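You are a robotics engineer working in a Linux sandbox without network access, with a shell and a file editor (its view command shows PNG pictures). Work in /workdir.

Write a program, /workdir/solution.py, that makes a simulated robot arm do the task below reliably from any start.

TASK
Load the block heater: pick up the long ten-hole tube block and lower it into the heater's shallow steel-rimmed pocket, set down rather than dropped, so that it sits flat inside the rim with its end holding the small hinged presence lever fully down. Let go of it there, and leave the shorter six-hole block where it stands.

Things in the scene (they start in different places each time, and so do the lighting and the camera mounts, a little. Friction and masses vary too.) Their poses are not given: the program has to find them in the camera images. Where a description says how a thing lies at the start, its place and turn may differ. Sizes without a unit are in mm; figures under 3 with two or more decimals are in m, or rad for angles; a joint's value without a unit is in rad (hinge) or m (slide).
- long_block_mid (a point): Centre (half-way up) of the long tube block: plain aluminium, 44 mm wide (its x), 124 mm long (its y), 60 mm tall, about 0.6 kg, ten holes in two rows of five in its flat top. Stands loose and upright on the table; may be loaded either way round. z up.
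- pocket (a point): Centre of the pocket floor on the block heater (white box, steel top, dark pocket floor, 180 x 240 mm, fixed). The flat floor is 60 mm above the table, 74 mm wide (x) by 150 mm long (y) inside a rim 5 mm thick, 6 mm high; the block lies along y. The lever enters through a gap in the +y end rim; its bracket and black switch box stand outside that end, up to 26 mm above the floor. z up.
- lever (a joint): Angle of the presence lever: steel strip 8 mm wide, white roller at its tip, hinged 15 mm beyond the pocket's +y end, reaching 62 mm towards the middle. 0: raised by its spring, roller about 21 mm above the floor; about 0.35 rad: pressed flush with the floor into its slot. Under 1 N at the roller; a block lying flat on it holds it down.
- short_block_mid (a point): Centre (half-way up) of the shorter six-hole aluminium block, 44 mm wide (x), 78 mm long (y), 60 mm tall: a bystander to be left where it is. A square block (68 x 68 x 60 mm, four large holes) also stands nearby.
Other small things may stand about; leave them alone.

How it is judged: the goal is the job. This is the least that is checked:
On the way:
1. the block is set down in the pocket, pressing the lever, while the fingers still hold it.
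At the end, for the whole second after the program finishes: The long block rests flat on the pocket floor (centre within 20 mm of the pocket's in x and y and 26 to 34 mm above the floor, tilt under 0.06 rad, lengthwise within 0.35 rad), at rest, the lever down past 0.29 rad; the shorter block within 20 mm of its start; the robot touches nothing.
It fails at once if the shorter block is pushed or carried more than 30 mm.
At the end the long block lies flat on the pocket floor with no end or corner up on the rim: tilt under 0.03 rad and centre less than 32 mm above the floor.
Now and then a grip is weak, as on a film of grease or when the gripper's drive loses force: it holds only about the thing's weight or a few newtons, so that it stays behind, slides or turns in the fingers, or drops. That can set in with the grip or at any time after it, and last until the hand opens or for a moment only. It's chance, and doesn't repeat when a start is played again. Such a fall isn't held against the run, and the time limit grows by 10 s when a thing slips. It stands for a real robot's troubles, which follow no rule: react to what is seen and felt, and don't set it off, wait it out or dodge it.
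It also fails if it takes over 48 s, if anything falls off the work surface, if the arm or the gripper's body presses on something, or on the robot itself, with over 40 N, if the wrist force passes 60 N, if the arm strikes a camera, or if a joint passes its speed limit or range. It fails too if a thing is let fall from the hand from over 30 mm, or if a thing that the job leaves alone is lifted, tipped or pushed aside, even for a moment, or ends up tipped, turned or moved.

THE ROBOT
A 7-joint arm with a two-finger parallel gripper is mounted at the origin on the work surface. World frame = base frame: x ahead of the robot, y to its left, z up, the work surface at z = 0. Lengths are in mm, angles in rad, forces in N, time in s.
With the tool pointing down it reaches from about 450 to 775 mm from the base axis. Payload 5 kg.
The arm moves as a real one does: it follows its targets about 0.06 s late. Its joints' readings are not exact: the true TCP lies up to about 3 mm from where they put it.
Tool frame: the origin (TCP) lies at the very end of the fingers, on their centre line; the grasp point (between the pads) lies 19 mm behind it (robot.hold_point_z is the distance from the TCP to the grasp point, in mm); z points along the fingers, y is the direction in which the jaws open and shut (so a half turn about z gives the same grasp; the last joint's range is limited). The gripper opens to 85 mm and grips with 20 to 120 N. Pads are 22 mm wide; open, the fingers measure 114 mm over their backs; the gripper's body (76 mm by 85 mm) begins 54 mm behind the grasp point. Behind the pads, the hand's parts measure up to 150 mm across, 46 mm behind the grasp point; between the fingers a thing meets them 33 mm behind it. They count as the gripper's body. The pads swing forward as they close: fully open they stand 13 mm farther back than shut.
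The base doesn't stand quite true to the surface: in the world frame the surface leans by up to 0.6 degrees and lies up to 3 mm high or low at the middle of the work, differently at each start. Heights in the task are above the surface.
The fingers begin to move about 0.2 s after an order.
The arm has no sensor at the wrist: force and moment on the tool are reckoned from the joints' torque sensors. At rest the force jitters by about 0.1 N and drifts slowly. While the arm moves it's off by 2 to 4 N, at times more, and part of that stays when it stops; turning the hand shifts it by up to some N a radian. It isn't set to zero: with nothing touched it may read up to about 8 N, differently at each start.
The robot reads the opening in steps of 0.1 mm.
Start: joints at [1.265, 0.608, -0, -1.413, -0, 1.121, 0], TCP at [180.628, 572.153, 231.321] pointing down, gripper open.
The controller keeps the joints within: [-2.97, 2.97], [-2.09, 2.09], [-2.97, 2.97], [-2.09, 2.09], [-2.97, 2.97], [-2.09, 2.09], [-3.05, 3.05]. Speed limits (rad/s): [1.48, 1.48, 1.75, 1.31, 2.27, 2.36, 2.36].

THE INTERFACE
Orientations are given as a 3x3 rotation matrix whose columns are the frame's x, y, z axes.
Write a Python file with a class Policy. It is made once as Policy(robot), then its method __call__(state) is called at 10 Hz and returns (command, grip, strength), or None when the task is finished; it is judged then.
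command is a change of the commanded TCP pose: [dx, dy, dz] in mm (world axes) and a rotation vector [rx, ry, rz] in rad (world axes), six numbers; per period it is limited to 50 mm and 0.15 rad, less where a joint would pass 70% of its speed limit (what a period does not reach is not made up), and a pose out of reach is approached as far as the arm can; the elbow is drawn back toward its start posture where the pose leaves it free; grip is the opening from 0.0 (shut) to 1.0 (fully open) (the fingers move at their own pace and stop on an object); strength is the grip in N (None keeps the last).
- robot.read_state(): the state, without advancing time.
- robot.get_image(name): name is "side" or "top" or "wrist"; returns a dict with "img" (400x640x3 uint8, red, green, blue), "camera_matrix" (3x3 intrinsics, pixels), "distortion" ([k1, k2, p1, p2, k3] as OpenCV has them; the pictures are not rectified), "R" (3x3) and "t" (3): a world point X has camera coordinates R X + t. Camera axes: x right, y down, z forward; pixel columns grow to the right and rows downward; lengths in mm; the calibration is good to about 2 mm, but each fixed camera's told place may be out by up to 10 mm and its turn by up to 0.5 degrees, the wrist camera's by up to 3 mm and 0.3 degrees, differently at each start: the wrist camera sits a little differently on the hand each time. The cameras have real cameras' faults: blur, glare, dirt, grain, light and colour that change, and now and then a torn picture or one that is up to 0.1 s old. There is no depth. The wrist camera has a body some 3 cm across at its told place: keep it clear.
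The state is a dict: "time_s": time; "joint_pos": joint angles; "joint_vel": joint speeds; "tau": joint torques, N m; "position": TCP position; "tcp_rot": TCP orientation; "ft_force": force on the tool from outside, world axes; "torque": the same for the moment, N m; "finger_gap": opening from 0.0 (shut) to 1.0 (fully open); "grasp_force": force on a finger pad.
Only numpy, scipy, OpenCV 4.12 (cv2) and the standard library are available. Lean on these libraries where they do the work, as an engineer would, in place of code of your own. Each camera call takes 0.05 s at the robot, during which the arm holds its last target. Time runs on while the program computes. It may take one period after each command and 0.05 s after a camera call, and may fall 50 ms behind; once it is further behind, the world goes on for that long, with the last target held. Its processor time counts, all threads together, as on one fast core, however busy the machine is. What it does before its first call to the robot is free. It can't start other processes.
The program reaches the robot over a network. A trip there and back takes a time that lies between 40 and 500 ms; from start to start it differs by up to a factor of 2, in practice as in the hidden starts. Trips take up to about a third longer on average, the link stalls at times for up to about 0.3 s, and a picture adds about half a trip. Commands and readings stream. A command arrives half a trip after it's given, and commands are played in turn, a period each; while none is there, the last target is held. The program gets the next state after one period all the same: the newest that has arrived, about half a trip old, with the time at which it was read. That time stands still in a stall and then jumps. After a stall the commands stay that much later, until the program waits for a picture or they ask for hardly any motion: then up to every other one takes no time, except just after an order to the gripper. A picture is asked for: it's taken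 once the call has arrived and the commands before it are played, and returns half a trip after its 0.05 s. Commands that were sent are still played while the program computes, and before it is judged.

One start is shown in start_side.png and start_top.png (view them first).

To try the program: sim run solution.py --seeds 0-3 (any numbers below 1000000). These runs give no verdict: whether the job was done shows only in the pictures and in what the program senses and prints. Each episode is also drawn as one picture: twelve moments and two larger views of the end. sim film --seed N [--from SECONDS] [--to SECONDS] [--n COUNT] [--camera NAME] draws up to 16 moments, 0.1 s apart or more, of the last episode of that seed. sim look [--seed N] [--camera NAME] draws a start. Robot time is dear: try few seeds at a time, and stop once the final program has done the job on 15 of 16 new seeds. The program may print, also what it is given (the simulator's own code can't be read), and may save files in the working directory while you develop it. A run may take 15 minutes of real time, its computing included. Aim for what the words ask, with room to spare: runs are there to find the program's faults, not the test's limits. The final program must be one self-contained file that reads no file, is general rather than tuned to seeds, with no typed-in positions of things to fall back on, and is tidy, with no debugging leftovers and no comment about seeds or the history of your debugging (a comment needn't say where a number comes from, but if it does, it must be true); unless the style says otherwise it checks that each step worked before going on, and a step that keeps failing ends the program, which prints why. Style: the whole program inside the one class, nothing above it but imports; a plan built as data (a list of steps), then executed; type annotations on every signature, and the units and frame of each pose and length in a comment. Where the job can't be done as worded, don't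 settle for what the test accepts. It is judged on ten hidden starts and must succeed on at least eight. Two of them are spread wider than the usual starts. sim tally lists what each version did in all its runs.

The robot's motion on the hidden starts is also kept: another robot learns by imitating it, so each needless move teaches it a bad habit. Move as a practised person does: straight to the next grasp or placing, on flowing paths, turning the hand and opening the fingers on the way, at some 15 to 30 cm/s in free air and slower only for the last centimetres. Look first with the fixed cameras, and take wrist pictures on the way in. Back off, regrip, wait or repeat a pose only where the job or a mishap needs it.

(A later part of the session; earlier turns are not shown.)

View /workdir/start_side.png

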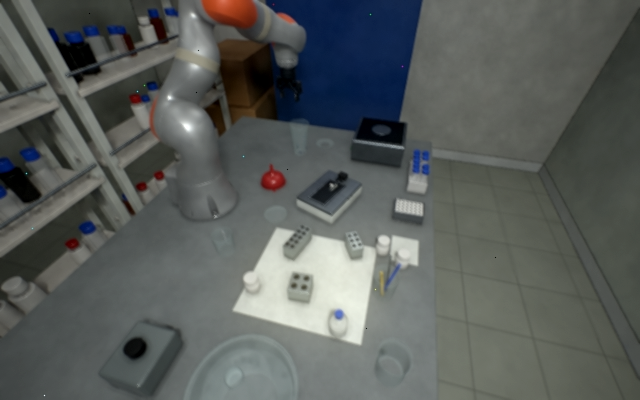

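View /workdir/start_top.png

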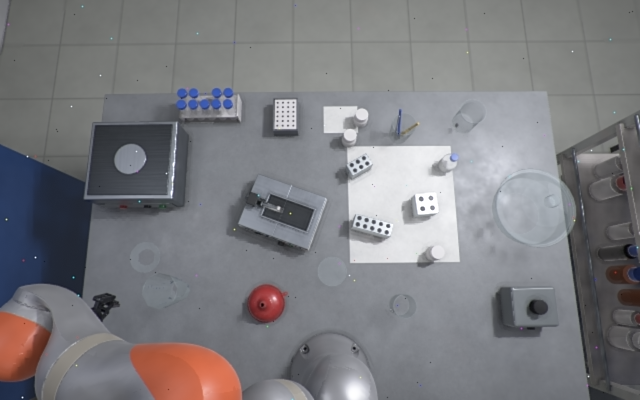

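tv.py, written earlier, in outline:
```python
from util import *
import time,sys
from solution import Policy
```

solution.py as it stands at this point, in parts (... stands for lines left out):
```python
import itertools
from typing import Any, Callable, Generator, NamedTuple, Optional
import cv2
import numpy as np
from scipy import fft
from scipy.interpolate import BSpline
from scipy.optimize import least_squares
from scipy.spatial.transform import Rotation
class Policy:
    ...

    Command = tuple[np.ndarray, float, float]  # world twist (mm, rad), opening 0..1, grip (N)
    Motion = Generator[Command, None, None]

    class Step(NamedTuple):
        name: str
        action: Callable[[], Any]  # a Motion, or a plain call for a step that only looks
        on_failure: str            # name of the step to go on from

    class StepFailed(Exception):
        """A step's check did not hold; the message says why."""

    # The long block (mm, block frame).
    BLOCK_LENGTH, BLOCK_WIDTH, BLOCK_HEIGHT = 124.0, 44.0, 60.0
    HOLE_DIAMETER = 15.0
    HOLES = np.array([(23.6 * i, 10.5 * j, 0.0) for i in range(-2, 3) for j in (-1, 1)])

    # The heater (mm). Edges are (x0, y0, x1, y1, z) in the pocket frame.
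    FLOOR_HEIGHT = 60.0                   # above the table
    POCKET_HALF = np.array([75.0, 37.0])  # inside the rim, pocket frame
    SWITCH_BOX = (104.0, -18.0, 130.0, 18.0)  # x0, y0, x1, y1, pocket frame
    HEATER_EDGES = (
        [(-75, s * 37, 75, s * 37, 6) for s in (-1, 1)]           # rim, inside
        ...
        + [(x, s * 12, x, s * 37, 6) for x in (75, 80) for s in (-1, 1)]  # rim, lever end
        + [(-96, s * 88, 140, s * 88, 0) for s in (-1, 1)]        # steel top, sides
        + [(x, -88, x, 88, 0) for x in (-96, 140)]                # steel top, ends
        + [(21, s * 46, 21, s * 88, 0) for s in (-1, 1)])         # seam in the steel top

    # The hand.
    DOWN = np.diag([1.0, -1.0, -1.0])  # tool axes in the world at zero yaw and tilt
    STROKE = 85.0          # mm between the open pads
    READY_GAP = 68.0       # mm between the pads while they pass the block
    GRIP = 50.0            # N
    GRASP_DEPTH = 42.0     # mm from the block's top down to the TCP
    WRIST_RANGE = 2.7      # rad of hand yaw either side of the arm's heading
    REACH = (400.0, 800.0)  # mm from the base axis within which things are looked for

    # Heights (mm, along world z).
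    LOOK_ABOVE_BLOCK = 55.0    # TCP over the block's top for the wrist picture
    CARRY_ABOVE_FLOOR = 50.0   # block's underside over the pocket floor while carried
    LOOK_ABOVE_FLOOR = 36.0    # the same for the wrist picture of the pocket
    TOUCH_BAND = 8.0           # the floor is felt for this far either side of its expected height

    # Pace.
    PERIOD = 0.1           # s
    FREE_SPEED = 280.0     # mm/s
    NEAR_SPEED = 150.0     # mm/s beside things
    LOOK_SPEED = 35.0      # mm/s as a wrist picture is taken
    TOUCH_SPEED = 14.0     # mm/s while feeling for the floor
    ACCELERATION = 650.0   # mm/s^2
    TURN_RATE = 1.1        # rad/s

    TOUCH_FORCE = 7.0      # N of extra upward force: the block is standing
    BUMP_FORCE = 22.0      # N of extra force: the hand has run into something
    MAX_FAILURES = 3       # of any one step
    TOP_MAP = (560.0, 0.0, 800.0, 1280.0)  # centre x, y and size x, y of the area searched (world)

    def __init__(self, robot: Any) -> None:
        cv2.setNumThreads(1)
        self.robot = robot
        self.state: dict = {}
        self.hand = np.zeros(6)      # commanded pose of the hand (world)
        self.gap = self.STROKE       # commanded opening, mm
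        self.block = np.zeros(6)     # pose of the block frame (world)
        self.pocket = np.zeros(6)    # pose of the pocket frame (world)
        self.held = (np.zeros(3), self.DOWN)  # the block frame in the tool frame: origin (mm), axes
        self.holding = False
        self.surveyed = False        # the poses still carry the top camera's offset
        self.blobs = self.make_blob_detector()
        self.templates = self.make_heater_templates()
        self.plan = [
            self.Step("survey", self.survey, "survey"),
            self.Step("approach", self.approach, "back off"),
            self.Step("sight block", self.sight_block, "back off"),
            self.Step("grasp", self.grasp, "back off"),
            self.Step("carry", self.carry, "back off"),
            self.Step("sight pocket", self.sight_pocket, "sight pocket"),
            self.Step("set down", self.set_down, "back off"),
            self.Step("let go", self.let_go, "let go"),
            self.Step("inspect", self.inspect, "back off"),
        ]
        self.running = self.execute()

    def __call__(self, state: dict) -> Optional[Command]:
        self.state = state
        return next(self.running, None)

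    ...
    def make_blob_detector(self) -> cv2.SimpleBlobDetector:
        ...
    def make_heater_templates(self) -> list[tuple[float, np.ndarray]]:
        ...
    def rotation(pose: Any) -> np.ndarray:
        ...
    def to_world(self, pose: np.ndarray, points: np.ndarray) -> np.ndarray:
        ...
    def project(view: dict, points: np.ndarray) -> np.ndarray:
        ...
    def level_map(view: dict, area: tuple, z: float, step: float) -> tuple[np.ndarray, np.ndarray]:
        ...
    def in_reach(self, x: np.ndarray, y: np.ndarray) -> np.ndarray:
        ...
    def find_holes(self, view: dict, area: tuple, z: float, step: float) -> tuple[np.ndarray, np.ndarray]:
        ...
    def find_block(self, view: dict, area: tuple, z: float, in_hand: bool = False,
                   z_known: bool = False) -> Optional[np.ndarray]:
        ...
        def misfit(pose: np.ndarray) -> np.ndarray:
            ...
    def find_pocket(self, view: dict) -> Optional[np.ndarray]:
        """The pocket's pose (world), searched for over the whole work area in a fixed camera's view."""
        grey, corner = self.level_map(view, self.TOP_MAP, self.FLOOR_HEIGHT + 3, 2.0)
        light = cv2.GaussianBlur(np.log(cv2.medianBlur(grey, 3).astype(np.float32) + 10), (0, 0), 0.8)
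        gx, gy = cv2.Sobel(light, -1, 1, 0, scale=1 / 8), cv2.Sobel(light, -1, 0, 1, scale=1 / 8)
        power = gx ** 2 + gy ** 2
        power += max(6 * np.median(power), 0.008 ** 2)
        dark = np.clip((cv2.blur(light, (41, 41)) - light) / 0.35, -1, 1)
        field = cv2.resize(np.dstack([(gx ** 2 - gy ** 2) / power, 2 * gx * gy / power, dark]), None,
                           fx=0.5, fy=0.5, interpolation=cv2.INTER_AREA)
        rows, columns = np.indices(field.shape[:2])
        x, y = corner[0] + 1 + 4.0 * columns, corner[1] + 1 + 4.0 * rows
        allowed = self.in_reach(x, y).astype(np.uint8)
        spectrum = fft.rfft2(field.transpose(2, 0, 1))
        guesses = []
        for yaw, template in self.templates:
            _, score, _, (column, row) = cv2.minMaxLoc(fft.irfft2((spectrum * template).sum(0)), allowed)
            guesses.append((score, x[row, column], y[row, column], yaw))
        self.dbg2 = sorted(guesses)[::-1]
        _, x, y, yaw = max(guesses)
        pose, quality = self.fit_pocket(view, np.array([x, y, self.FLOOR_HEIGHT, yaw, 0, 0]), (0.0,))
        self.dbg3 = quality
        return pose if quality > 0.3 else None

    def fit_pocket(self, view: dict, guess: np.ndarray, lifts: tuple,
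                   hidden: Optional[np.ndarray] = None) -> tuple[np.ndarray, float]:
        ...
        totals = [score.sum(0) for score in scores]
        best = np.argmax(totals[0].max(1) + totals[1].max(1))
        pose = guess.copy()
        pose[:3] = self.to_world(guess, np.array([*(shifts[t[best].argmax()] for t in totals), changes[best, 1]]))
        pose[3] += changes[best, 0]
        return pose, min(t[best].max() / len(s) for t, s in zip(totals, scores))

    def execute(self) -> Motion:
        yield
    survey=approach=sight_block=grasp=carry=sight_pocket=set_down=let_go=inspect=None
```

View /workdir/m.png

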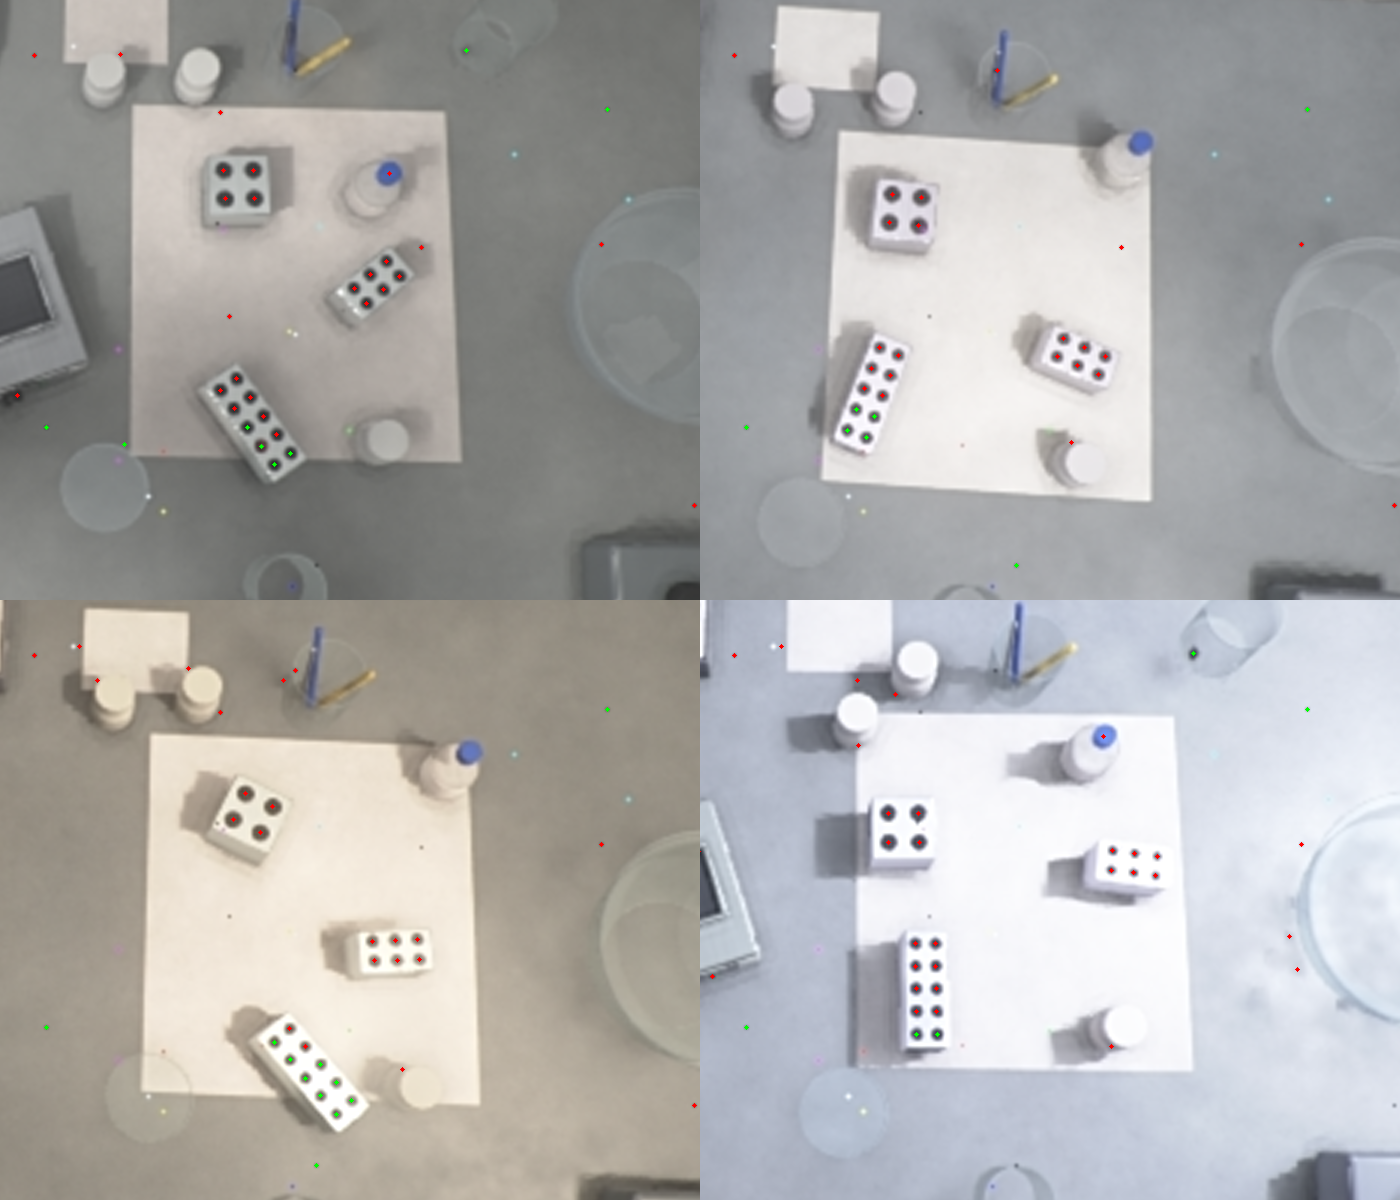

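```bash
cd /workdir; python - <<'E'
s=open('solution.py').read()
s=s.replace("REACH = (400.0, 800.0)","REACH = (300.0, 850.0)").replace("READY_GAP = 68.0","READY_GAP = 58.0").replace("GRASP_DEPTH = 42.0","GRASP_DEPTH = 37.0")
s=s.replace('''    # The long block (mm''','''    class BlockLost(StepFailed):
        """The block is no longer in the fingers."""

    # The long block (mm''')
s=s.replace('''    STROKE = 85.0 ''','''    FINGERS = np.array([(x, s * y, z) for x in (-16, 16) for s in (-1, 1)  # outline, mm, tool frame
                        for y, z in ((46, 0), (70, -60))], float)
    STROKE = 85.0 ''')
a=s.index("        self.plan = ["); b=s.index("        self.running")
s=s[:a]+'''        self.plan = [
            self.Step("survey", self.survey, "approach", "survey"),
            self.Step("approach", self.approach, "sight block", "search"),
            self.Step("sight block", self.sight_block, "grasp", "search"),
            self.Step("grasp", self.grasp, "carry", "search"),
            self.Step("carry", self.carry, "sight pocket", "carry"),
            self.Step("sight pocket", self.sight_pocket, "set down", "sight pocket"),
            self.Step("set down", self.set_down, "let go", "carry"),
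            self.Step("let go", self.let_go, "inspect", "let go"),
            self.Step("inspect", self.inspect, None, "search"),
            self.Step("search", self.search, "approach", "search"),  # only after a mishap
        ]
'''+s[b:]
s=s.replace('''        on_failure: str            # name of the step to go on from
''','''        then: Optional[str]        # the step that follows; None ends the job
        on_failure: str            # the step to go on from if this one fails
''')
a=s.index("    def execute(self)")
s=s[:a]+'''    def hidden_pixels(self, view: dict, block: np.ndarray) -> np.ndarray:
        """Mask of what the fingers and the block at this pose (world) cover in a wrist picture."""
        mask = np.zeros(view["img"].shape[:2], np.uint8)
        fingers = self.FINGERS @ self.state["tcp_rot"].T + self.state["position"]
        for points in (fingers, self.to_world(block, self.BLOCK_CORNERS)):
            cv2.fillConvexPoly(mask, cv2.convexHull(np.rint(self.project(view, points)).astype(np.int32)), 1)
        return cv2.dilate(mask, np.ones((9, 9), np.uint8))

    def look(self, camera: str) -> dict:
        """Takes a picture, and the state that goes with it."""
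        view = self.robot.get_image(camera)
        self.state = self.robot.read_state()
        return view

    def see_block(self, near: np.ndarray, in_hand: bool = False) -> tuple[dict, np.ndarray]:
        """A wrist picture and the block's pose (world) in it, close to the place `near` (mm, world)."""
        for _ in range(2):  # a picture may be torn
            view = self.look("wrist")
            block = self.find_block(view, (near[0], near[1], 240.0, 240.0), near[2], in_hand)
            if block is not None:
                return view, block
        raise self.StepFailed("the wrist camera does not show the long block")

    # ------------------------------------------------------------------ motion

    def command(self, pose: np.ndarray) -> Command:
        """The order that takes the hand to this pose (world) in one period."""
        turn = Rotation.from_matrix(self.rotation(pose) @ self.rotation(self.hand).T).as_rotvec()
        twist = np.concatenate([pose[:3] - self.hand[:3], turn])
        self.hand = pose.copy()
        return twist, self.gap / self.STROKE, self.GRIP

    @staticmethod
    def raised(pose: np.ndarray, z: float) -> np.ndarray:
        """The same pose at the height z (mm, world)."""
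        return np.array([*pose[:2], z, *pose[3:]])

    def hand_pose(self, position: np.ndarray, axes: np.ndarray) -> np.ndarray:
        """The hand's pose for this TCP position (mm) and these tool axes, both in the world frame."""
        upright = axes @ self.DOWN
        tilt = Rotation.align_vectors(upright[:, 2], [0.0, 0.0, 1.0])[0]
        level = tilt.as_matrix().T @ upright
        heading = np.arctan2(position[1], position[0])
        yaw = heading + (np.arctan2(level[1, 0], level[0, 0]) - heading + np.pi) % (2 * np.pi) - np.pi
        return np.array([*position, yaw, *tilt.as_rotvec()[:2]])

    def nearest_yaw(self, pose: np.ndarray) -> float:
        """The hand yaw (world) along this pose's length that needs the least turning."""
        yaws = pose[3] + np.pi * np.arange(-3, 4)
        yaws = yaws[abs(yaws - np.arctan2(pose[1], pose[0])) < self.WRIST_RANGE]
        return yaws[np.argmin(abs(yaws - self.hand[3]))]

    def grasp_pose(self) -> np.ndarray:
        """The hand's pose (world) astride the middle of the block."""
        tcp = self.to_world(self.block, np.array([0.0, 0.0, -self.GRASP_DEPTH]))
        return np.array([*tcp, self.nearest_yaw(self.block), *self.block[4:] * self.leans(self.block)])

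    def place_pose(self) -> np.ndarray:
        """The hand's pose (world) that stands the block, as it is held, in the middle of the pocket."""
        origin, axes = self.held
        tool = self.rotation([0, 0, 0, self.nearest_yaw(self.pocket), 0, 0]) @ axes.T
        return self.hand_pose(self.pocket[:3] + [0.0, 0.0, self.BLOCK_HEIGHT] - tool @ origin, tool)

    def leans(self, pose: np.ndarray) -> bool:
        """Whether this pose (world) is tilted by more than the cameras' error."""
        return bool(np.hypot(pose[4], pose[5]) > self.TILT_NOISE)

    def path(self, guides: list[np.ndarray], speed: float, end_speed: float) -> np.ndarray:
        """Hand poses (world), one a period, on a curve that rounds off the guide poses and ends at the last.

        The curve is laid out around the base, which keeps it within the arm's reach. Speeds in mm/s."""
        points = np.array([self.hand, *guides])
        points[:, 0], points[:, 1] = np.hypot(*points[:, :2].T), np.arctan2(points[:, 1], points[:, 0])
        degree = min(2, len(guides))
        knots = np.pad(np.linspace(0, 1, len(points) - degree + 1), degree, "edge")
        poses = BSpline(knots, points, degree)(np.linspace(0, 1, 200))
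        poses[:, 0], poses[:, 1] = poses[:, 0] * np.cos(poses[:, 1]), poses[:, 0] * np.sin(poses[:, 1])

        # Turning counts as distance, so that one speed limit holds for both.
        steps = np.diff(poses, axis=0) * np.repeat([1.0, speed / self.TURN_RATE], 3)
        lengths = np.maximum(np.linalg.norm(steps[:, :3], axis=1), np.linalg.norm(steps[:, 3:], axis=1)) + 1e-6
        bend = np.linalg.norm(np.diff(steps[:, :3] / lengths[:, None], axis=0), axis=1) / lengths[1:]
        limit = np.concatenate([[self.LOOK_SPEED ** 2], self.ACCELERATION / (bend + 1e-9), [end_speed ** 2]])
        limit = np.minimum(limit, speed ** 2)
        gain = 2 * self.ACCELERATION * np.concatenate([[0.0], np.cumsum(lengths)])
        speeds = np.sqrt(np.minimum(np.minimum.accumulate(limit - gain) + gain,
                                    np.minimum.accumulate((limit + gain)[::-1])[::-1] - gain).clip(1.0))
        times = np.concatenate([[0.0], np.cumsum(2 * lengths / (speeds[1:] + speeds[:-1]))])
        ticks = np.linspace(0, times[-1], int(np.ceil(times[-1] / self.PERIOD)) + 1)[1:]
        return np.column_stack([np.interp(ticks, times, column) for column in poses.T])

    def move(self, guides: list[np.ndarray], speed: float, end_speed: float = 0.0) -> Motion:
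        """Follows the path, watching the grip and for anything in the way."""
        calm = self.state["ft_force"]
        for pose in self.path(guides, speed, end_speed):
            yield self.command(pose)
            self.check_hold()
            push = self.state["ft_force"] - calm
            against = push @ (pose[:3] - self.state["position"]) < 0
            if against and np.linalg.norm(push) > self.BUMP_FORCE:
                yield self.command(np.array([*self.state["position"], *pose[3:]]))
                raise self.StepFailed("the hand ran into something")

    def opening(self) -> float:
        """The measured gap between the pads, mm."""
        return self.state["finger_gap"] * self.STROKE

    def check_hold(self) -> None:
        if self.holding and self.opening() < self.BLOCK_WIDTH - 5:
            raise self.BlockLost("the block slipped out of the fingers")

    def open_fingers(self) -> Motion:
        """Opens the fingers just clear of the block."""
        self.holding, self.gap = False, self.READY_GAP
        deadline = self.state["time_s"] + 2.0
        while self.opening() < self.READY_GAP - 6:
            if self.state["time_s"] > deadline:
                raise self.StepFailed("the fingers do not open")
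            yield self.command(self.hand)

    def close_fingers(self) -> Motion:
        """Closes the fingers and checks that they press on something as wide as the block."""
        self.gap = 0.0
        deadline = self.state["time_s"] + 1.6
        while self.state["grasp_force"] < 0.6 * self.GRIP or self.opening() > self.BLOCK_WIDTH + 3:
            if self.state["time_s"] > deadline:
                raise self.StepFailed("the fingers do not get a firm grip on the block")
            yield self.command(self.hand)
        self.holding = True
        self.check_hold()

    # ------------------------------------------------------------------ steps

    def survey(self) -> None:
        """Finds the block and the pocket with the top camera."""
        view = self.look("top")
        block = self.find_block(view, self.TOP_MAP, self.BLOCK_HEIGHT, z_known=True)
        pocket = self.find_pocket(view)
        if block is None or pocket is None:
            raise self.StepFailed(f"the top camera does not show the {'long block' if block is None else 'heater'}")
        self.block, self.pocket, self.surveyed = block, pocket, True

    def approach(self) -> Motion:
        """Swings over to the block, high at first, turning and narrowing the hand on the way."""
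        self.gap = self.READY_GAP
        goal = self.raised(self.grasp_pose(), self.block[2] + self.LOOK_ABOVE_BLOCK)
        distance = np.linalg.norm(goal[:2] - self.hand[:2])
        guides = [self.raised(goal, goal[2] + min(45.0, 0.3 * distance)), goal]
        if distance > 300:
            halfway = (self.hand + goal) / 2
            halfway[:2] *= (np.hypot(*self.hand[:2]) + np.hypot(*goal[:2])) / 2 / np.hypot(*halfway[:2])
            guides.insert(0, self.raised(halfway, max(self.hand[2], goal[2])))
        yield from self.move(guides, self.FREE_SPEED, self.LOOK_SPEED)

    def sight_block(self) -> None:
        """Locates the block from close by; the top camera's error there holds for the pocket too."""
        _, block = self.see_block(self.block)
        if self.surveyed:
            self.pocket[:3] += block[:3] - self.block[:3]
        self.block, self.surveyed = block, False

    def grasp(self) -> Motion:
        """Lines up above the block, comes straight down over it and grips."""
        goal = self.grasp_pose()
        up = self.rotation(goal)[:, 2]
        guides = [goal + np.append(height * up, np.zeros(3))
                  for height in (self.GRASP_DEPTH + 25, self.GRASP_DEPTH, 0.0)]
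        yield from self.move(guides, self.NEAR_SPEED)
        yield from self.close_fingers()
        self.held = (np.array([0.0, 0.0, -self.GRASP_DEPTH]), self.DOWN)

    def carry(self) -> Motion:
        """Lifts the block straight up past its neighbours and brings it over the pocket."""
        place = self.place_pose()
        guides = [self.raised(place, place[2] + self.LOOK_ABOVE_FLOOR)]
        if np.linalg.norm(place[:2] - self.hand[:2]) > 15:
            high = max(place[2] + self.CARRY_ABOVE_FLOOR, self.hand[2] + 20)
            lift, over = self.raised(self.hand, high), self.raised(place, high)
            guides = [self.raised(lift, max(high - 60, self.hand[2])), lift,
                      lift + 0.2 * (over - lift), lift + 0.8 * (over - lift), over, *guides]
        yield from self.move(guides, self.FREE_SPEED, self.LOOK_SPEED)

    def sight_pocket(self) -> None:
        """Sees how the block sits in the fingers by now, and where exactly the pocket is."""
        self.check_hold()
        view, block = self.see_block(self.state["position"] + self.state["tcp_rot"] @ self.held[0], in_hand=True)
        position, tool = self.state["position"], self.state["tcp_rot"]
        axes = tool.T @ self.rotation(block)
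        if axes[0, 0] < 0:
            axes = axes @ np.diag([-1.0, -1.0, 1.0])
        pitch = np.arctan2(-axes[2, 0], axes[0, 0])  # the pads leave the block free to turn only about tool y
        turned = Rotation.from_rotvec([0.0, pitch * (abs(pitch) > self.TILT_NOISE / 2), 0.0])
        self.held = (tool.T @ (block[:3] - position), turned.as_matrix() @ self.DOWN)
        pocket, quality = self.fit_pocket(view, self.pocket, self.LIFTS, self.hidden_pixels(view, block))
        self.dbg4 = (pocket - self.pocket, quality, self.held[0], pitch)
        if quality < self.MIN_AGREEMENT:
            raise self.StepFailed("the wrist camera does not show the heater")
        self.pocket = pocket

    def set_down(self) -> Motion:
        """Lowers the block, the last millimetres slowly, until the floor takes its weight."""
        place = self.place_pose()
        hanging = self.state["ft_force"][2]
        near = self.raised(place, place[2] + self.TOUCH_BAND)
        poses = self.path([self.raised(place, (self.hand[2] + near[2]) / 2), near], self.NEAR_SPEED, self.TOUCH_SPEED)
        creep = np.arange(near[2], place[2] - 1.5 * self.TOUCH_BAND, -self.TOUCH_SPEED * self.PERIOD)[1:]
        for pose in [*poses, *(self.raised(place, z) for z in creep)]:
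            yield self.command(pose)
            self.check_hold()
            if self.state["ft_force"][2] - hanging > self.TOUCH_FORCE:
                return
        raise self.StepFailed("the pocket floor is not felt under the block")

    def let_go(self) -> Motion:
        """Opens the fingers and draws them up clear of the block."""
        self.block[:3] = self.state["position"] + self.state["tcp_rot"] @ self.held[0]
        yield from self.open_fingers()
        yield from self.move([self.raised(self.hand, self.block[2] + self.LOOK_ABOVE_BLOCK)], self.FREE_SPEED)

    def inspect(self) -> None:
        """Checks that the block stands level on the floor inside the rim, which puts it on the lever."""
        view, self.block = self.see_block(self.block)
        pocket, quality = self.fit_pocket(view, self.pocket, self.LIFTS, self.hidden_pixels(view, self.block))
        if quality >= self.MIN_AGREEMENT:
            self.pocket = pocket
        outline = (self.to_world(self.block, self.BLOCK_CORNERS[1::2]) - self.pocket[:3]) @ self.rotation(self.pocket)
        self.dbg5 = (outline.mean(0), self.POCKET_HALF - abs(outline[:, :2]).max(0), self.block[4:], quality)
        if (abs(outline[:, :2]) > self.POCKET_HALF).any() or self.leans(self.block):
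            raise self.StepFailed("the block does not lie flat inside the rim")

    def search(self) -> Motion:
        """After a mishap: rises with the fingers open and finds the block again."""
        yield from self.open_fingers()
        high = np.array([*self.hand[:2], self.SEARCH_HEIGHT, self.hand[3], 0.0, 0.0])
        yield from self.move([high], self.FREE_SPEED)
        view = self.look("wrist")
        for z in (self.BLOCK_HEIGHT, self.BLOCK_HEIGHT + self.FLOOR_HEIGHT):
            block = self.find_block(view, (*self.hand[:2], 560.0, 560.0), z)
            if block is not None:
                self.block = block
                return
        raise self.StepFailed("the long block is nowhere to be seen upright")

    def execute(self) -> Motion:
        """Works through the plan, until it is done or one step has failed too often."""
        self.hand = self.hand_pose(self.state["position"], self.state["tcp_rot"])
        steps = {step.name: step for step in self.plan}
        failures = dict.fromkeys(steps, 0)
        name: Optional[str] = self.plan[0].name
        while name is not None:
            step = steps[name]
            try:
                yield from step.action() or ()
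                name = step.then
            except self.StepFailed as failure:
                failures[name] += 1
                print(f"{self.state['time_s']:.1f} s: '{name}' failed: {failure}")
                if failures[name] >= self.MAX_FAILURES:
                    print(f"Giving up: '{name}' keeps failing.")
                    return
                name = "search" if isinstance(failure, self.BlockLost) else step.on_failure
        print("Done: the long block stands in the pocket.")
'''
s=s.replace('''    HOLE_DIAMETER = 15.0
''','''    BLOCK_CORNERS = np.array(list(itertools.product((-62.0, 62.0), (-22.0, 22.0), (-60.0, 0.0))))
    HOLE_DIAMETER = 15.0
''').replace("BLOCK_LENGTH, BLOCK_WIDTH, BLOCK_HEIGHT = 124.0, 44.0, 60.0","BLOCK_WIDTH, BLOCK_HEIGHT = 44.0, 60.0")
s=s.replace('''    TOUCH_BAND = 8.0 ''','''    SEARCH_HEIGHT = 210.0      # TCP over the table when looking for a lost block
    TOUCH_BAND = 8.0 ''')
s=s.replace('''    MAX_FAILURES''','''    TILT_NOISE = 0.05      # rad: a block seen to lean less than this is level
    MIN_AGREEMENT = 0.3    # of the heater's edges with a picture's, 0..1
    LIFTS = (-6.0, -4.0, -2.0, 0.0, 2.0, 4.0, 6.0)  # mm: heights tried about the pocket's expected one
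    MAX_FAILURES''',1).replace("quality > 0.3","quality >= self.MIN_AGREEMENT")
open('solution.py','w').write(s)
E
cat > devtail.py <<'E'

import pickle, time
Base=Policy
class Policy(Base):
    def __init__(s, robot):
        np.set_printoptions(precision=3,suppress=True,linewidth=160)
        super().__init__(robot); s.L=[]; s.V=[]; s.cur=''
        def wrap(st):
            def f():
                s.cur=st.name; print(f"[{s.state['time_s']:.2f}] {st.name}", s.hand)
                r=st.action()
                if st.name in('survey','sight block'): print('   block',s.block,'pocket',s.pocket)
                if st.name=='sight pocket':
                    print('   pocket',s.pocket,'held',s.held[0],'pitch',s.held[1][2,0].round(3))
                if st.name=='inspect':
                    print('   in pocket',(s.block[:3]-s.pocket[:3])@s.rotation(s.pocket),np.sin(s.block[3]-s.pocket[3]).round(3),s.block[4:])
                return r
            return st._replace(action=f)
        s.plan=[wrap(x) for x in s.plan]
        s.id=int(time.time()*1000)%10**9; print('log',s.id)
    def look(s,c):
        v=super().look(c); s.V.append((s.cur,v,s.state,s.hand.copy(),s.block.copy(),s.pocket.copy())); return v
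    def fit_pocket(s,*a):
        p,q=super().fit_pocket(*a); print('   fit',(p-a[1])[:4],round(q,2)); return p,q
    def __call__(s,st):
        r=super().__call__(st); s.L.append((s.cur,st,s.hand.copy()))
        if r is None: pickle.dump((s.L,s.V),open(f'd/r_{s.id}.pkl','wb'))
        return r
E
cat > show.py <<'E'
import pickle,sys,numpy as np
np.set_printoptions(precision=1,suppress=True,linewidth=160)
L,V=pickle.load(open(f'd/r_{sys.argv[1]}.pkl','rb'))
a,b=(float(x) for x in sys.argv[2:4]) if len(sys.argv)>2 else (0,99)
for n,s,h in L:
    if a<=s['time_s']<=b: print(f"{s['time_s']:.2f} {n:9s}",s['position'],h[:3],'F',s['ft_force'],'M',np.round(s['torque'],2).tolist(),f"gap {s['finger_gap']*85:.1f} gf {s['grasp_force']:.1f}")
E
cat solution.py devtail.py > dev.py; sim run dev.py --seeds 0-1
```

```text
seed 0: stopped at 8.83 s: the force at the wrist passed 60 N (8.83 s, 0.08 s of it while the program computed)
  peaks (forces smoothed over 0.04 s; joint_speed as a share of its limit): {'wrist_N': 60.28, 'joint_speed': 0.29}
  printed:
    log 216281554
    [0.00] survey [180.628 572.156 231.322   1.265   0.      0.   ]
       fit [-0.983 -1.239  0.    -0.04 ] 0.49
       block [ 598.935 -125.343   60.      -2.498    0.       0.   ] pocket [560.017 115.761  60.      1.182   0.      0.   ]
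    [0.11] approach [180.628 572.156 231.322   1.265   0.      0.   ]
    [3.89] sight block [ 598.934 -125.342  115.       0.643    0.       0.   ]
       block [ 588.676 -126.968   61.87    -2.482    0.01     0.012] pocket [549.757 114.137  61.87    1.182   0.      0.   ]
    [4.03] grasp [ 598.934 -125.342  115.       0.643    0.       0.   ]
    [5.22] carry [ 588.235 -126.603   24.875    0.66     0.       0.   ]
    [7.12] sight pocket [549.757 114.137 120.87    1.182   0.      0.   ]
    7.4 s: 'sight pocket' failed: the wrist camera does not show the long block
    [7.39] sight pocket [549.757 114.137 120.87    1.182   0.      0.   ]
    7.7 s: 'sight pocket' failed: the wrist camera does not show the long block
    [7.65] sight pocket [549.757 114.137 120.87    1.182   0.      0.   ]
       fit [ 0.167 -2.23   0.     0.01 ] 0.71
       pocket [549.924 111.907  61.87    1.192   0.      0.   ] held [  0.948   1.213 -37.758] pitch 0.0
    [7.78] set down [549.757 114.137 120.87    1.182   0.      0.   ]
    [8.78] let go [548.447 111.475  83.712   1.192   0.      0.   ]
seed 1: ran (10.62 s, 0.05 s of it while the program computed)
  peaks (forces smoothed over 0.04 s; joint_speed as a share of its limit): {'wrist_N': 15.36, 'joint_speed': 0.59}
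  printed:
    log 216281605
    [0.00] survey [180.627 572.152 231.319   1.265  -0.      0.   ]
       fit [5.04 0.77 0.   0.  ] 0.62
       block [ 514.843 -121.931   60.      -3.058   -0.       0.   ] pocket [606.04 245.77  60.     1.92   0.     0.  ]
    [0.10] approach [180.627 572.152 231.319   1.265  -0.      0.   ]
    [3.65] sight block [ 514.834 -121.931  115.       0.083    0.       0.   ]
       block [ 520.    -133.062   58.341   -3.05    -0.004    0.027] pocket [611.197 234.639  58.341   1.92    0.      0.   ]
    [3.76] grasp [ 514.834 -121.931  115.       0.083    0.       0.   ]
    [5.07] carry [ 519.    -133.214   21.355    0.092    0.       0.   ]
    [7.37] sight pocket [611.197 234.639 117.341  -1.222   0.      0.   ]
       fit [ 3.246  2.778 -2.     0.02 ] 0.75
       pocket [614.443 237.417  56.341   1.94    0.      0.   ] held [  3.631  -1.508 -41.462] pitch -0.082
    [7.47] set down [611.197 234.639 117.341  -1.222   0.      0.   ]
    [7.98] let go [610.51  243.404  81.914  -1.202   0.076   0.029]
    [9.18] inspect [610.51  243.404 179.686  -1.202   0.076   0.029]
       fit [0. 0. 0. 0.] 0.76
       in pocket [ 4.121 -1.074 62.537] 0.002 [-0.007  0.003]
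    Done: the long block stands in the pocket.
seed 0 drawn, picture: /workdir/pics/film_7_0.png
seed 1 drawn, picture: /workdir/pics/film_7_1.png
2 run
```

```bash
cd /workdir; python show.py 216281605 3 11; python -c "
from tv import *
L,V=pickle.load(open('d/r_216281605.pkl','rb'))
cv2.imwrite('m.png',np.hstack([v[1]['img'] for v in V[1:]])[...,::-1])"; sim film --seed 0 --from 7 --to 8.8 --n 6 --camera wrist
```

View /workdir/m.png

View /workdir/pics/film_7_0.png

```text
3.05 approach  [539.3  -1.  177.6] [532.5 -52.1 163.9] F [-1.4 -2.7 -0.5] M [-0.06, 0.08, -0.22] gap 58.0 gf 0.0
3.15 approach  [536.4 -27.6 171. ] [527.2 -77.5 154.7] F [-1.6 -1.9 -1.1] M [-0.04, 0.17, -0.16] gap 58.0 gf 0.0
3.25 approach  [532.3 -53.7 163.3] [521.6 -99.6 143.7] F [-1.  -2.9 -1.4] M [-0.06, 0.18, -0.25] gap 58.0 gf 0.0
3.35 approach  [527.  -78.7 153.9] [ 517.3 -114.2  132.1] F [-3.3 -3.8 -0.8] M [-0.11, 0.19, -0.26] gap 58.0 gf 0.0
3.45 approach  [ 521.5 -100.2  143. ] [ 515.2 -120.9  121.5] F [-3.3 -4.7 -0.2] M [-0.19, 0.14, -0.25] gap 58.0 gf 0.0
3.55 approach  [ 517.3 -114.4  131.5] [ 514.8 -121.9  115. ] F [-1.7 -3.8 -2.1] M [-0.13, 0.22, -0.14] gap 58.0 gf 0.0
3.65 grasp     [ 515.2 -120.8  121.4] [ 515.6 -123.9  109.5] F [-2.4 -4.1 -3. ] M [-0.12, 0.21, -0.23] gap 58.0 gf 0.0
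3.87 grasp     [ 515.  -122.2  114.2] [ 516.9 -127.3   98.8] F [-2.3 -1.3 -0.8] M [0.03, 0.25, -0.2] gap 58.0 gf 0.0
3.96 grasp     [ 515.7 -123.9  109.3] [ 518.2 -131.    85.7] F [-2.6 -1.4  0.3] M [0.0, 0.2, -0.21] gap 58.0 gf 0.0
4.07 grasp     [ 517.1 -127.6   98. ] [ 519.  -133.2   72.3] F [-2.7 -1.6 -1.2] M [-0.0, 0.24, -0.2] gap 58.0 gf 0.0
4.17 grasp     [ 518.3 -131.1   84.9] [ 519.  -133.2   59. ] F [-2.7 -2.6 -1.8] M [-0.05, 0.21, -0.22] gap 58.0 gf 0.0
4.27 grasp     [ 519.  -133.1   71.5] [ 519.  -133.2   45.3] F [-2.7 -3.5 -1.5] M [-0.08, 0.19, -0.28] gap 58.0 gf 0.0
4.36 grasp     [ 519.  -133.3   59.3] [ 519.  -133.2   32.3] F [-3.8 -2.3 -2.1] M [-0.02, 0.28, -0.26] gap 58.0 gf 0.0
4.46 grasp     [ 519.  -133.2   45.7] [ 519.  -133.2   24.2] F [-3.5 -3.7 -1.9] M [-0.05, 0.24, -0.35] gap 58.0 gf 0.0
4.57 grasp     [ 518.9 -133.2   32.1] [ 519.  -133.2   21.4] F [-2.9 -3.3 -3.5] M [-0.05, 0.25, -0.33] gap 58.0 gf 0.0
4.67 grasp     [ 518.9 -133.2   24.2] [ 519.  -133.2   21.4] F [-3.5 -3.5 -2.9] M [-0.06, 0.2, -0.36] gap 58.0 gf 0.0
4.77 grasp     [ 518.9 -133.2   21.4] [ 519.  -133.2   21.4] F [-3.4 -3.1 -1.9] M [-0.06, 0.19, -0.32] gap 58.0 gf 0.0
4.87 grasp     [ 519.  -133.2   21.3] [ 519.  -133.2   21.4] F [-3.1 -3.3 -1. ] M [-0.07, 0.16, -0.33] gap 58.0 gf 0.0
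4.97 grasp     [ 519.  -133.2   21.3] [ 519.  -133.2   21.4] F [-3.3 -3.4 -1.2] M [-0.06, 0.16, -0.33] gap 51.0 gf 0.0
5.07 carry     [ 519.2 -133.3   21.5] [ 519.  -133.2   28.1] F [-3.3 -4.2  5.7] M [-0.13, 0.21, -0.31] gap 43.2 gf 52.6
5.17 carry     [ 518.9 -133.2   22.2] [ 519.  -133.2   41.1] F [ -3.7  -2.9 -10.5] M [-0.04, 0.23, -0.31] gap 43.2 gf 51.9
5.27 carry     [ 518.6 -133.1   29. ] [ 519.  -133.2   60.6] F [ -3.3  -2.4 -10.9] M [-0.02, 0.29, -0.26] gap 43.2 gf 51.9
5.37 carry     [ 518.6 -133.    42.4] [ 519.  -133.2   84.9] F [ -3.2  -2.6 -10.3] M [-0.03, 0.22, -0.28] gap 43.2 gf 51.9
5.47 carry     [ 518.7 -133.1   62.1] [ 519.  -133.1  104.2] F [-3.4 -3.8 -9.5] M [-0.07, 0.23, -0.37] gap 43.2 gf 51.9
5.57 carry     [ 518.9 -133.2   85.5] [ 520.2 -129.6  117.4] F [-2.3 -3.3 -6.1] M [-0.06, 0.24, -0.31] gap 43.2 gf 51.8
5.67 carry     [ 519.2 -132.8  104.6] [ 522.8 -121.1  126. ] F [-4.2 -5.1 -5.8] M [-0.2, 0.35, -0.35] gap 43.2 gf 51.8
5.76 carry     [ 520.2 -129.4  116.7] [ 527.  -106.3  130.8] F [-3.9 -6.4 -5.5] M [-0.32, 0.27, -0.37] gap 43.2 gf 51.8
5.87 carry     [ 523.1 -120.1  126. ] [533.1 -84.6 131.3] F [-4.3 -7.3 -6.6] M [-0.35, 0.34, -0.45] gap 43.2 gf 51.8
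5.97 carry     [ 527.5 -104.8  130.4] [542.3 -58.7 131.3] F [-5.5 -6.4 -5.9] M [-0.34, 0.32, -0.39] gap 43.2 gf 51.8
6.06 carry     [533.1 -85.  131.2] [551.8 -32.5 131.3] F [-4.4 -5.6 -7.5] M [-0.23, 0.34, -0.37] gap 43.2 gf 51.8
6.17 carry     [542.8 -57.2 131.2] [560.9  -6.2 131.3] F [-4.9 -3.9 -8. ] M [-0.04, 0.3, -0.46] gap 43.2 gf 51.8
6.27 carry     [552.3 -31.  131.1] [569.1  20.3 131.3] F [-5.2 -2.6 -8.1] M [-0.01, 0.28, -0.43] gap 43.2 gf 51.8
6.37 carry     [561.3  -4.7 131.1] [576.4  47.2 131.3] F [-4.4 -3.4 -8.7] M [0.02, 0.27, -0.44] gap 43.2 gf 51.8
6.47 carry     [569.4  21.9 131.1] [582.6  74.3 131.3] F [-3.3 -2.9 -8.6] M [0.03, 0.21, -0.37] gap 43.2 gf 51.8
6.56 carry     [576.1  46.5 131.1] [587.9 101.6 131.3] F [-2.3 -1.3 -8.4] M [0.08, 0.18, -0.23] gap 43.2 gf 51.8
6.67 carry     [582.8  75.9 131.1] [592.4 129.  131.3] F [-3.4 -1.6 -6.8] M [-0.01, 0.13, -0.32] gap 43.2 gf 51.8
6.77 carry     [588.1 103.2 131.1] [596.3 156.6 131.3] F [-3.8 -2.7 -7.3] M [-0.01, 0.16, -0.38] gap 43.2 gf 51.7
6.86 carry     [592.1 128.3 131.1] [600.4 184.  131.3] F [-3.1 -0.7 -8.1] M [0.1, 0.18, -0.26] gap 43.2 gf 51.7
6.97 carry     [596.5 158.1 131.1] [605.4 207.  131.1] F [-2.7 -1.  -7.3] M [0.06, 0.15, -0.22] gap 43.2 gf 51.7
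7.07 carry     [600.6 185.1 131. ] [609.  223.5 128.4] F [-3.9 -0.9 -7.7] M [0.22, 0.19, -0.31] gap 43.2 gf 51.7
7.17 carry     [605.4 207.8 130.5] [610.8 232.6 123.1] F [-4.1  1.6 -7.4] M [0.4, 0.12, -0.39] gap 43.2 gf 51.7
7.27 carry     [608.9 223.9 127.7] [611.2 234.6 117.3] F [-4.1  1.7 -6.4] M [0.39, 0.1, -0.41] gap 43.2 gf 51.7
7.37 set down  [610.5 232.5 122.5] [611.  237.5 111.3] F [-4.1  1.4 -6.4] M [0.27, 0.1, -0.39] gap 43.2 gf 51.8
7.58 set down  [610.9 235.2 116.2] [610.7 241.6  98.9] F [-5.4 -0.6 -4.1] M [-0.01, 0.15, -0.42] gap 43.2 gf 51.8
7.67 set down  [610.8 237.7 110.7] [610.5 243.2  87.9] F [-4.2 -0.9 -3.7] M [-0.03, 0.11, -0.32] gap 43.2 gf 51.8
7.78 set down  [610.5 241.4  98.1] [610.5 243.4  83.3] F [-3.1 -1.5 -6.1] M [-0.2, 0.05, -0.27] gap 43.2 gf 51.8
7.88 set down  [610.3 242.8  87.7] [610.5 243.4  81.9] F [-3.2 -1.6 -8.9] M [-0.21, 0.05, -0.26] gap 43.2 gf 51.8
7.98 let go    [610.5 243.5  83.7] [610.5 243.4  81.9] F [-4.4  2.1 12.4] M [-0.24, 0.47, -0.32] gap 43.2 gf 54.1
8.07 let go    [610.7 243.7  82.5] [610.5 243.4  81.9] F [-4.9  2.2 13.4] M [-0.28, 0.44, -0.31] gap 43.2 gf 54.3
8.18 let go    [610.7 243.8  82.5] [610.5 243.4  81.9] F [-5.   1.7 14.9] M [-0.45, 0.51, -0.34] gap 43.2 gf 54.5
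8.28 let go    [610.6 243.5  82.1] [610.5 243.4  81.9] F [-3.4 -1.7  0.3] M [-0.19, 0.08, -0.27] gap 50.3 gf 0.0
8.38 let go    [610.5 243.4  81.9] [610.5 243.4  87.7] F [-3.2 -1.6  0.6] M [-0.18, 0.06, -0.27] gap 58.0 gf 0.0
8.48 let go    [610.4 243.4  82.6] [610.5 243.4  98.9] F [-3.3 -1.6 -1.3] M [-0.2, 0.08, -0.25] gap 58.0 gf 0.0
8.57 let go    [610.4 243.4  87.9] [610.5 243.4 115.4] F [-3.6 -1.7 -2.7] M [-0.1, 0.08, -0.29] gap 58.0 gf 0.0
8.68 let go    [610.4 243.4 100.1] [610.5 243.4 136.7] F [-4.  -1.3 -2.6] M [-0.06, 0.1, -0.32] gap 58.0 gf 0.0
8.78 let go    [610.4 243.4 116.8] [610.5 243.4 155.5] F [-3.8  0.3 -3.1] M [0.04, 0.11, -0.27] gap 58.0 gf 0.0
8.88 let go    [610.6 243.4 137.6] [610.5 243.4 168.9] F [-4.3 -0.6  0.2] M [-0.03, 0.11, -0.35] gap 58.0 gf 0.0
8.98 let go    [610.7 243.5 156.1] [610.5 243.4 176.9] F [-4.4  0.  -0.5] M [0.11, 0.12, -0.37] gap 58.0 gf 0.0
9.08 let go    [610.7 243.5 169.2] [610.5 243.4 179.7] F [-3.  -1.1 -0.4] M [0.05, 0.09, -0.25] gap 58.0 gf 0.0
9.18 inspect   [610.7 243.5 176.9] [610.5 243.4 179.7] F [-3.2 -1.4  0.3] M [-0.01, 0.09, -0.27] gap 58.0 gf 0.0
picture: /workdir/pics/part_0_0.png
```

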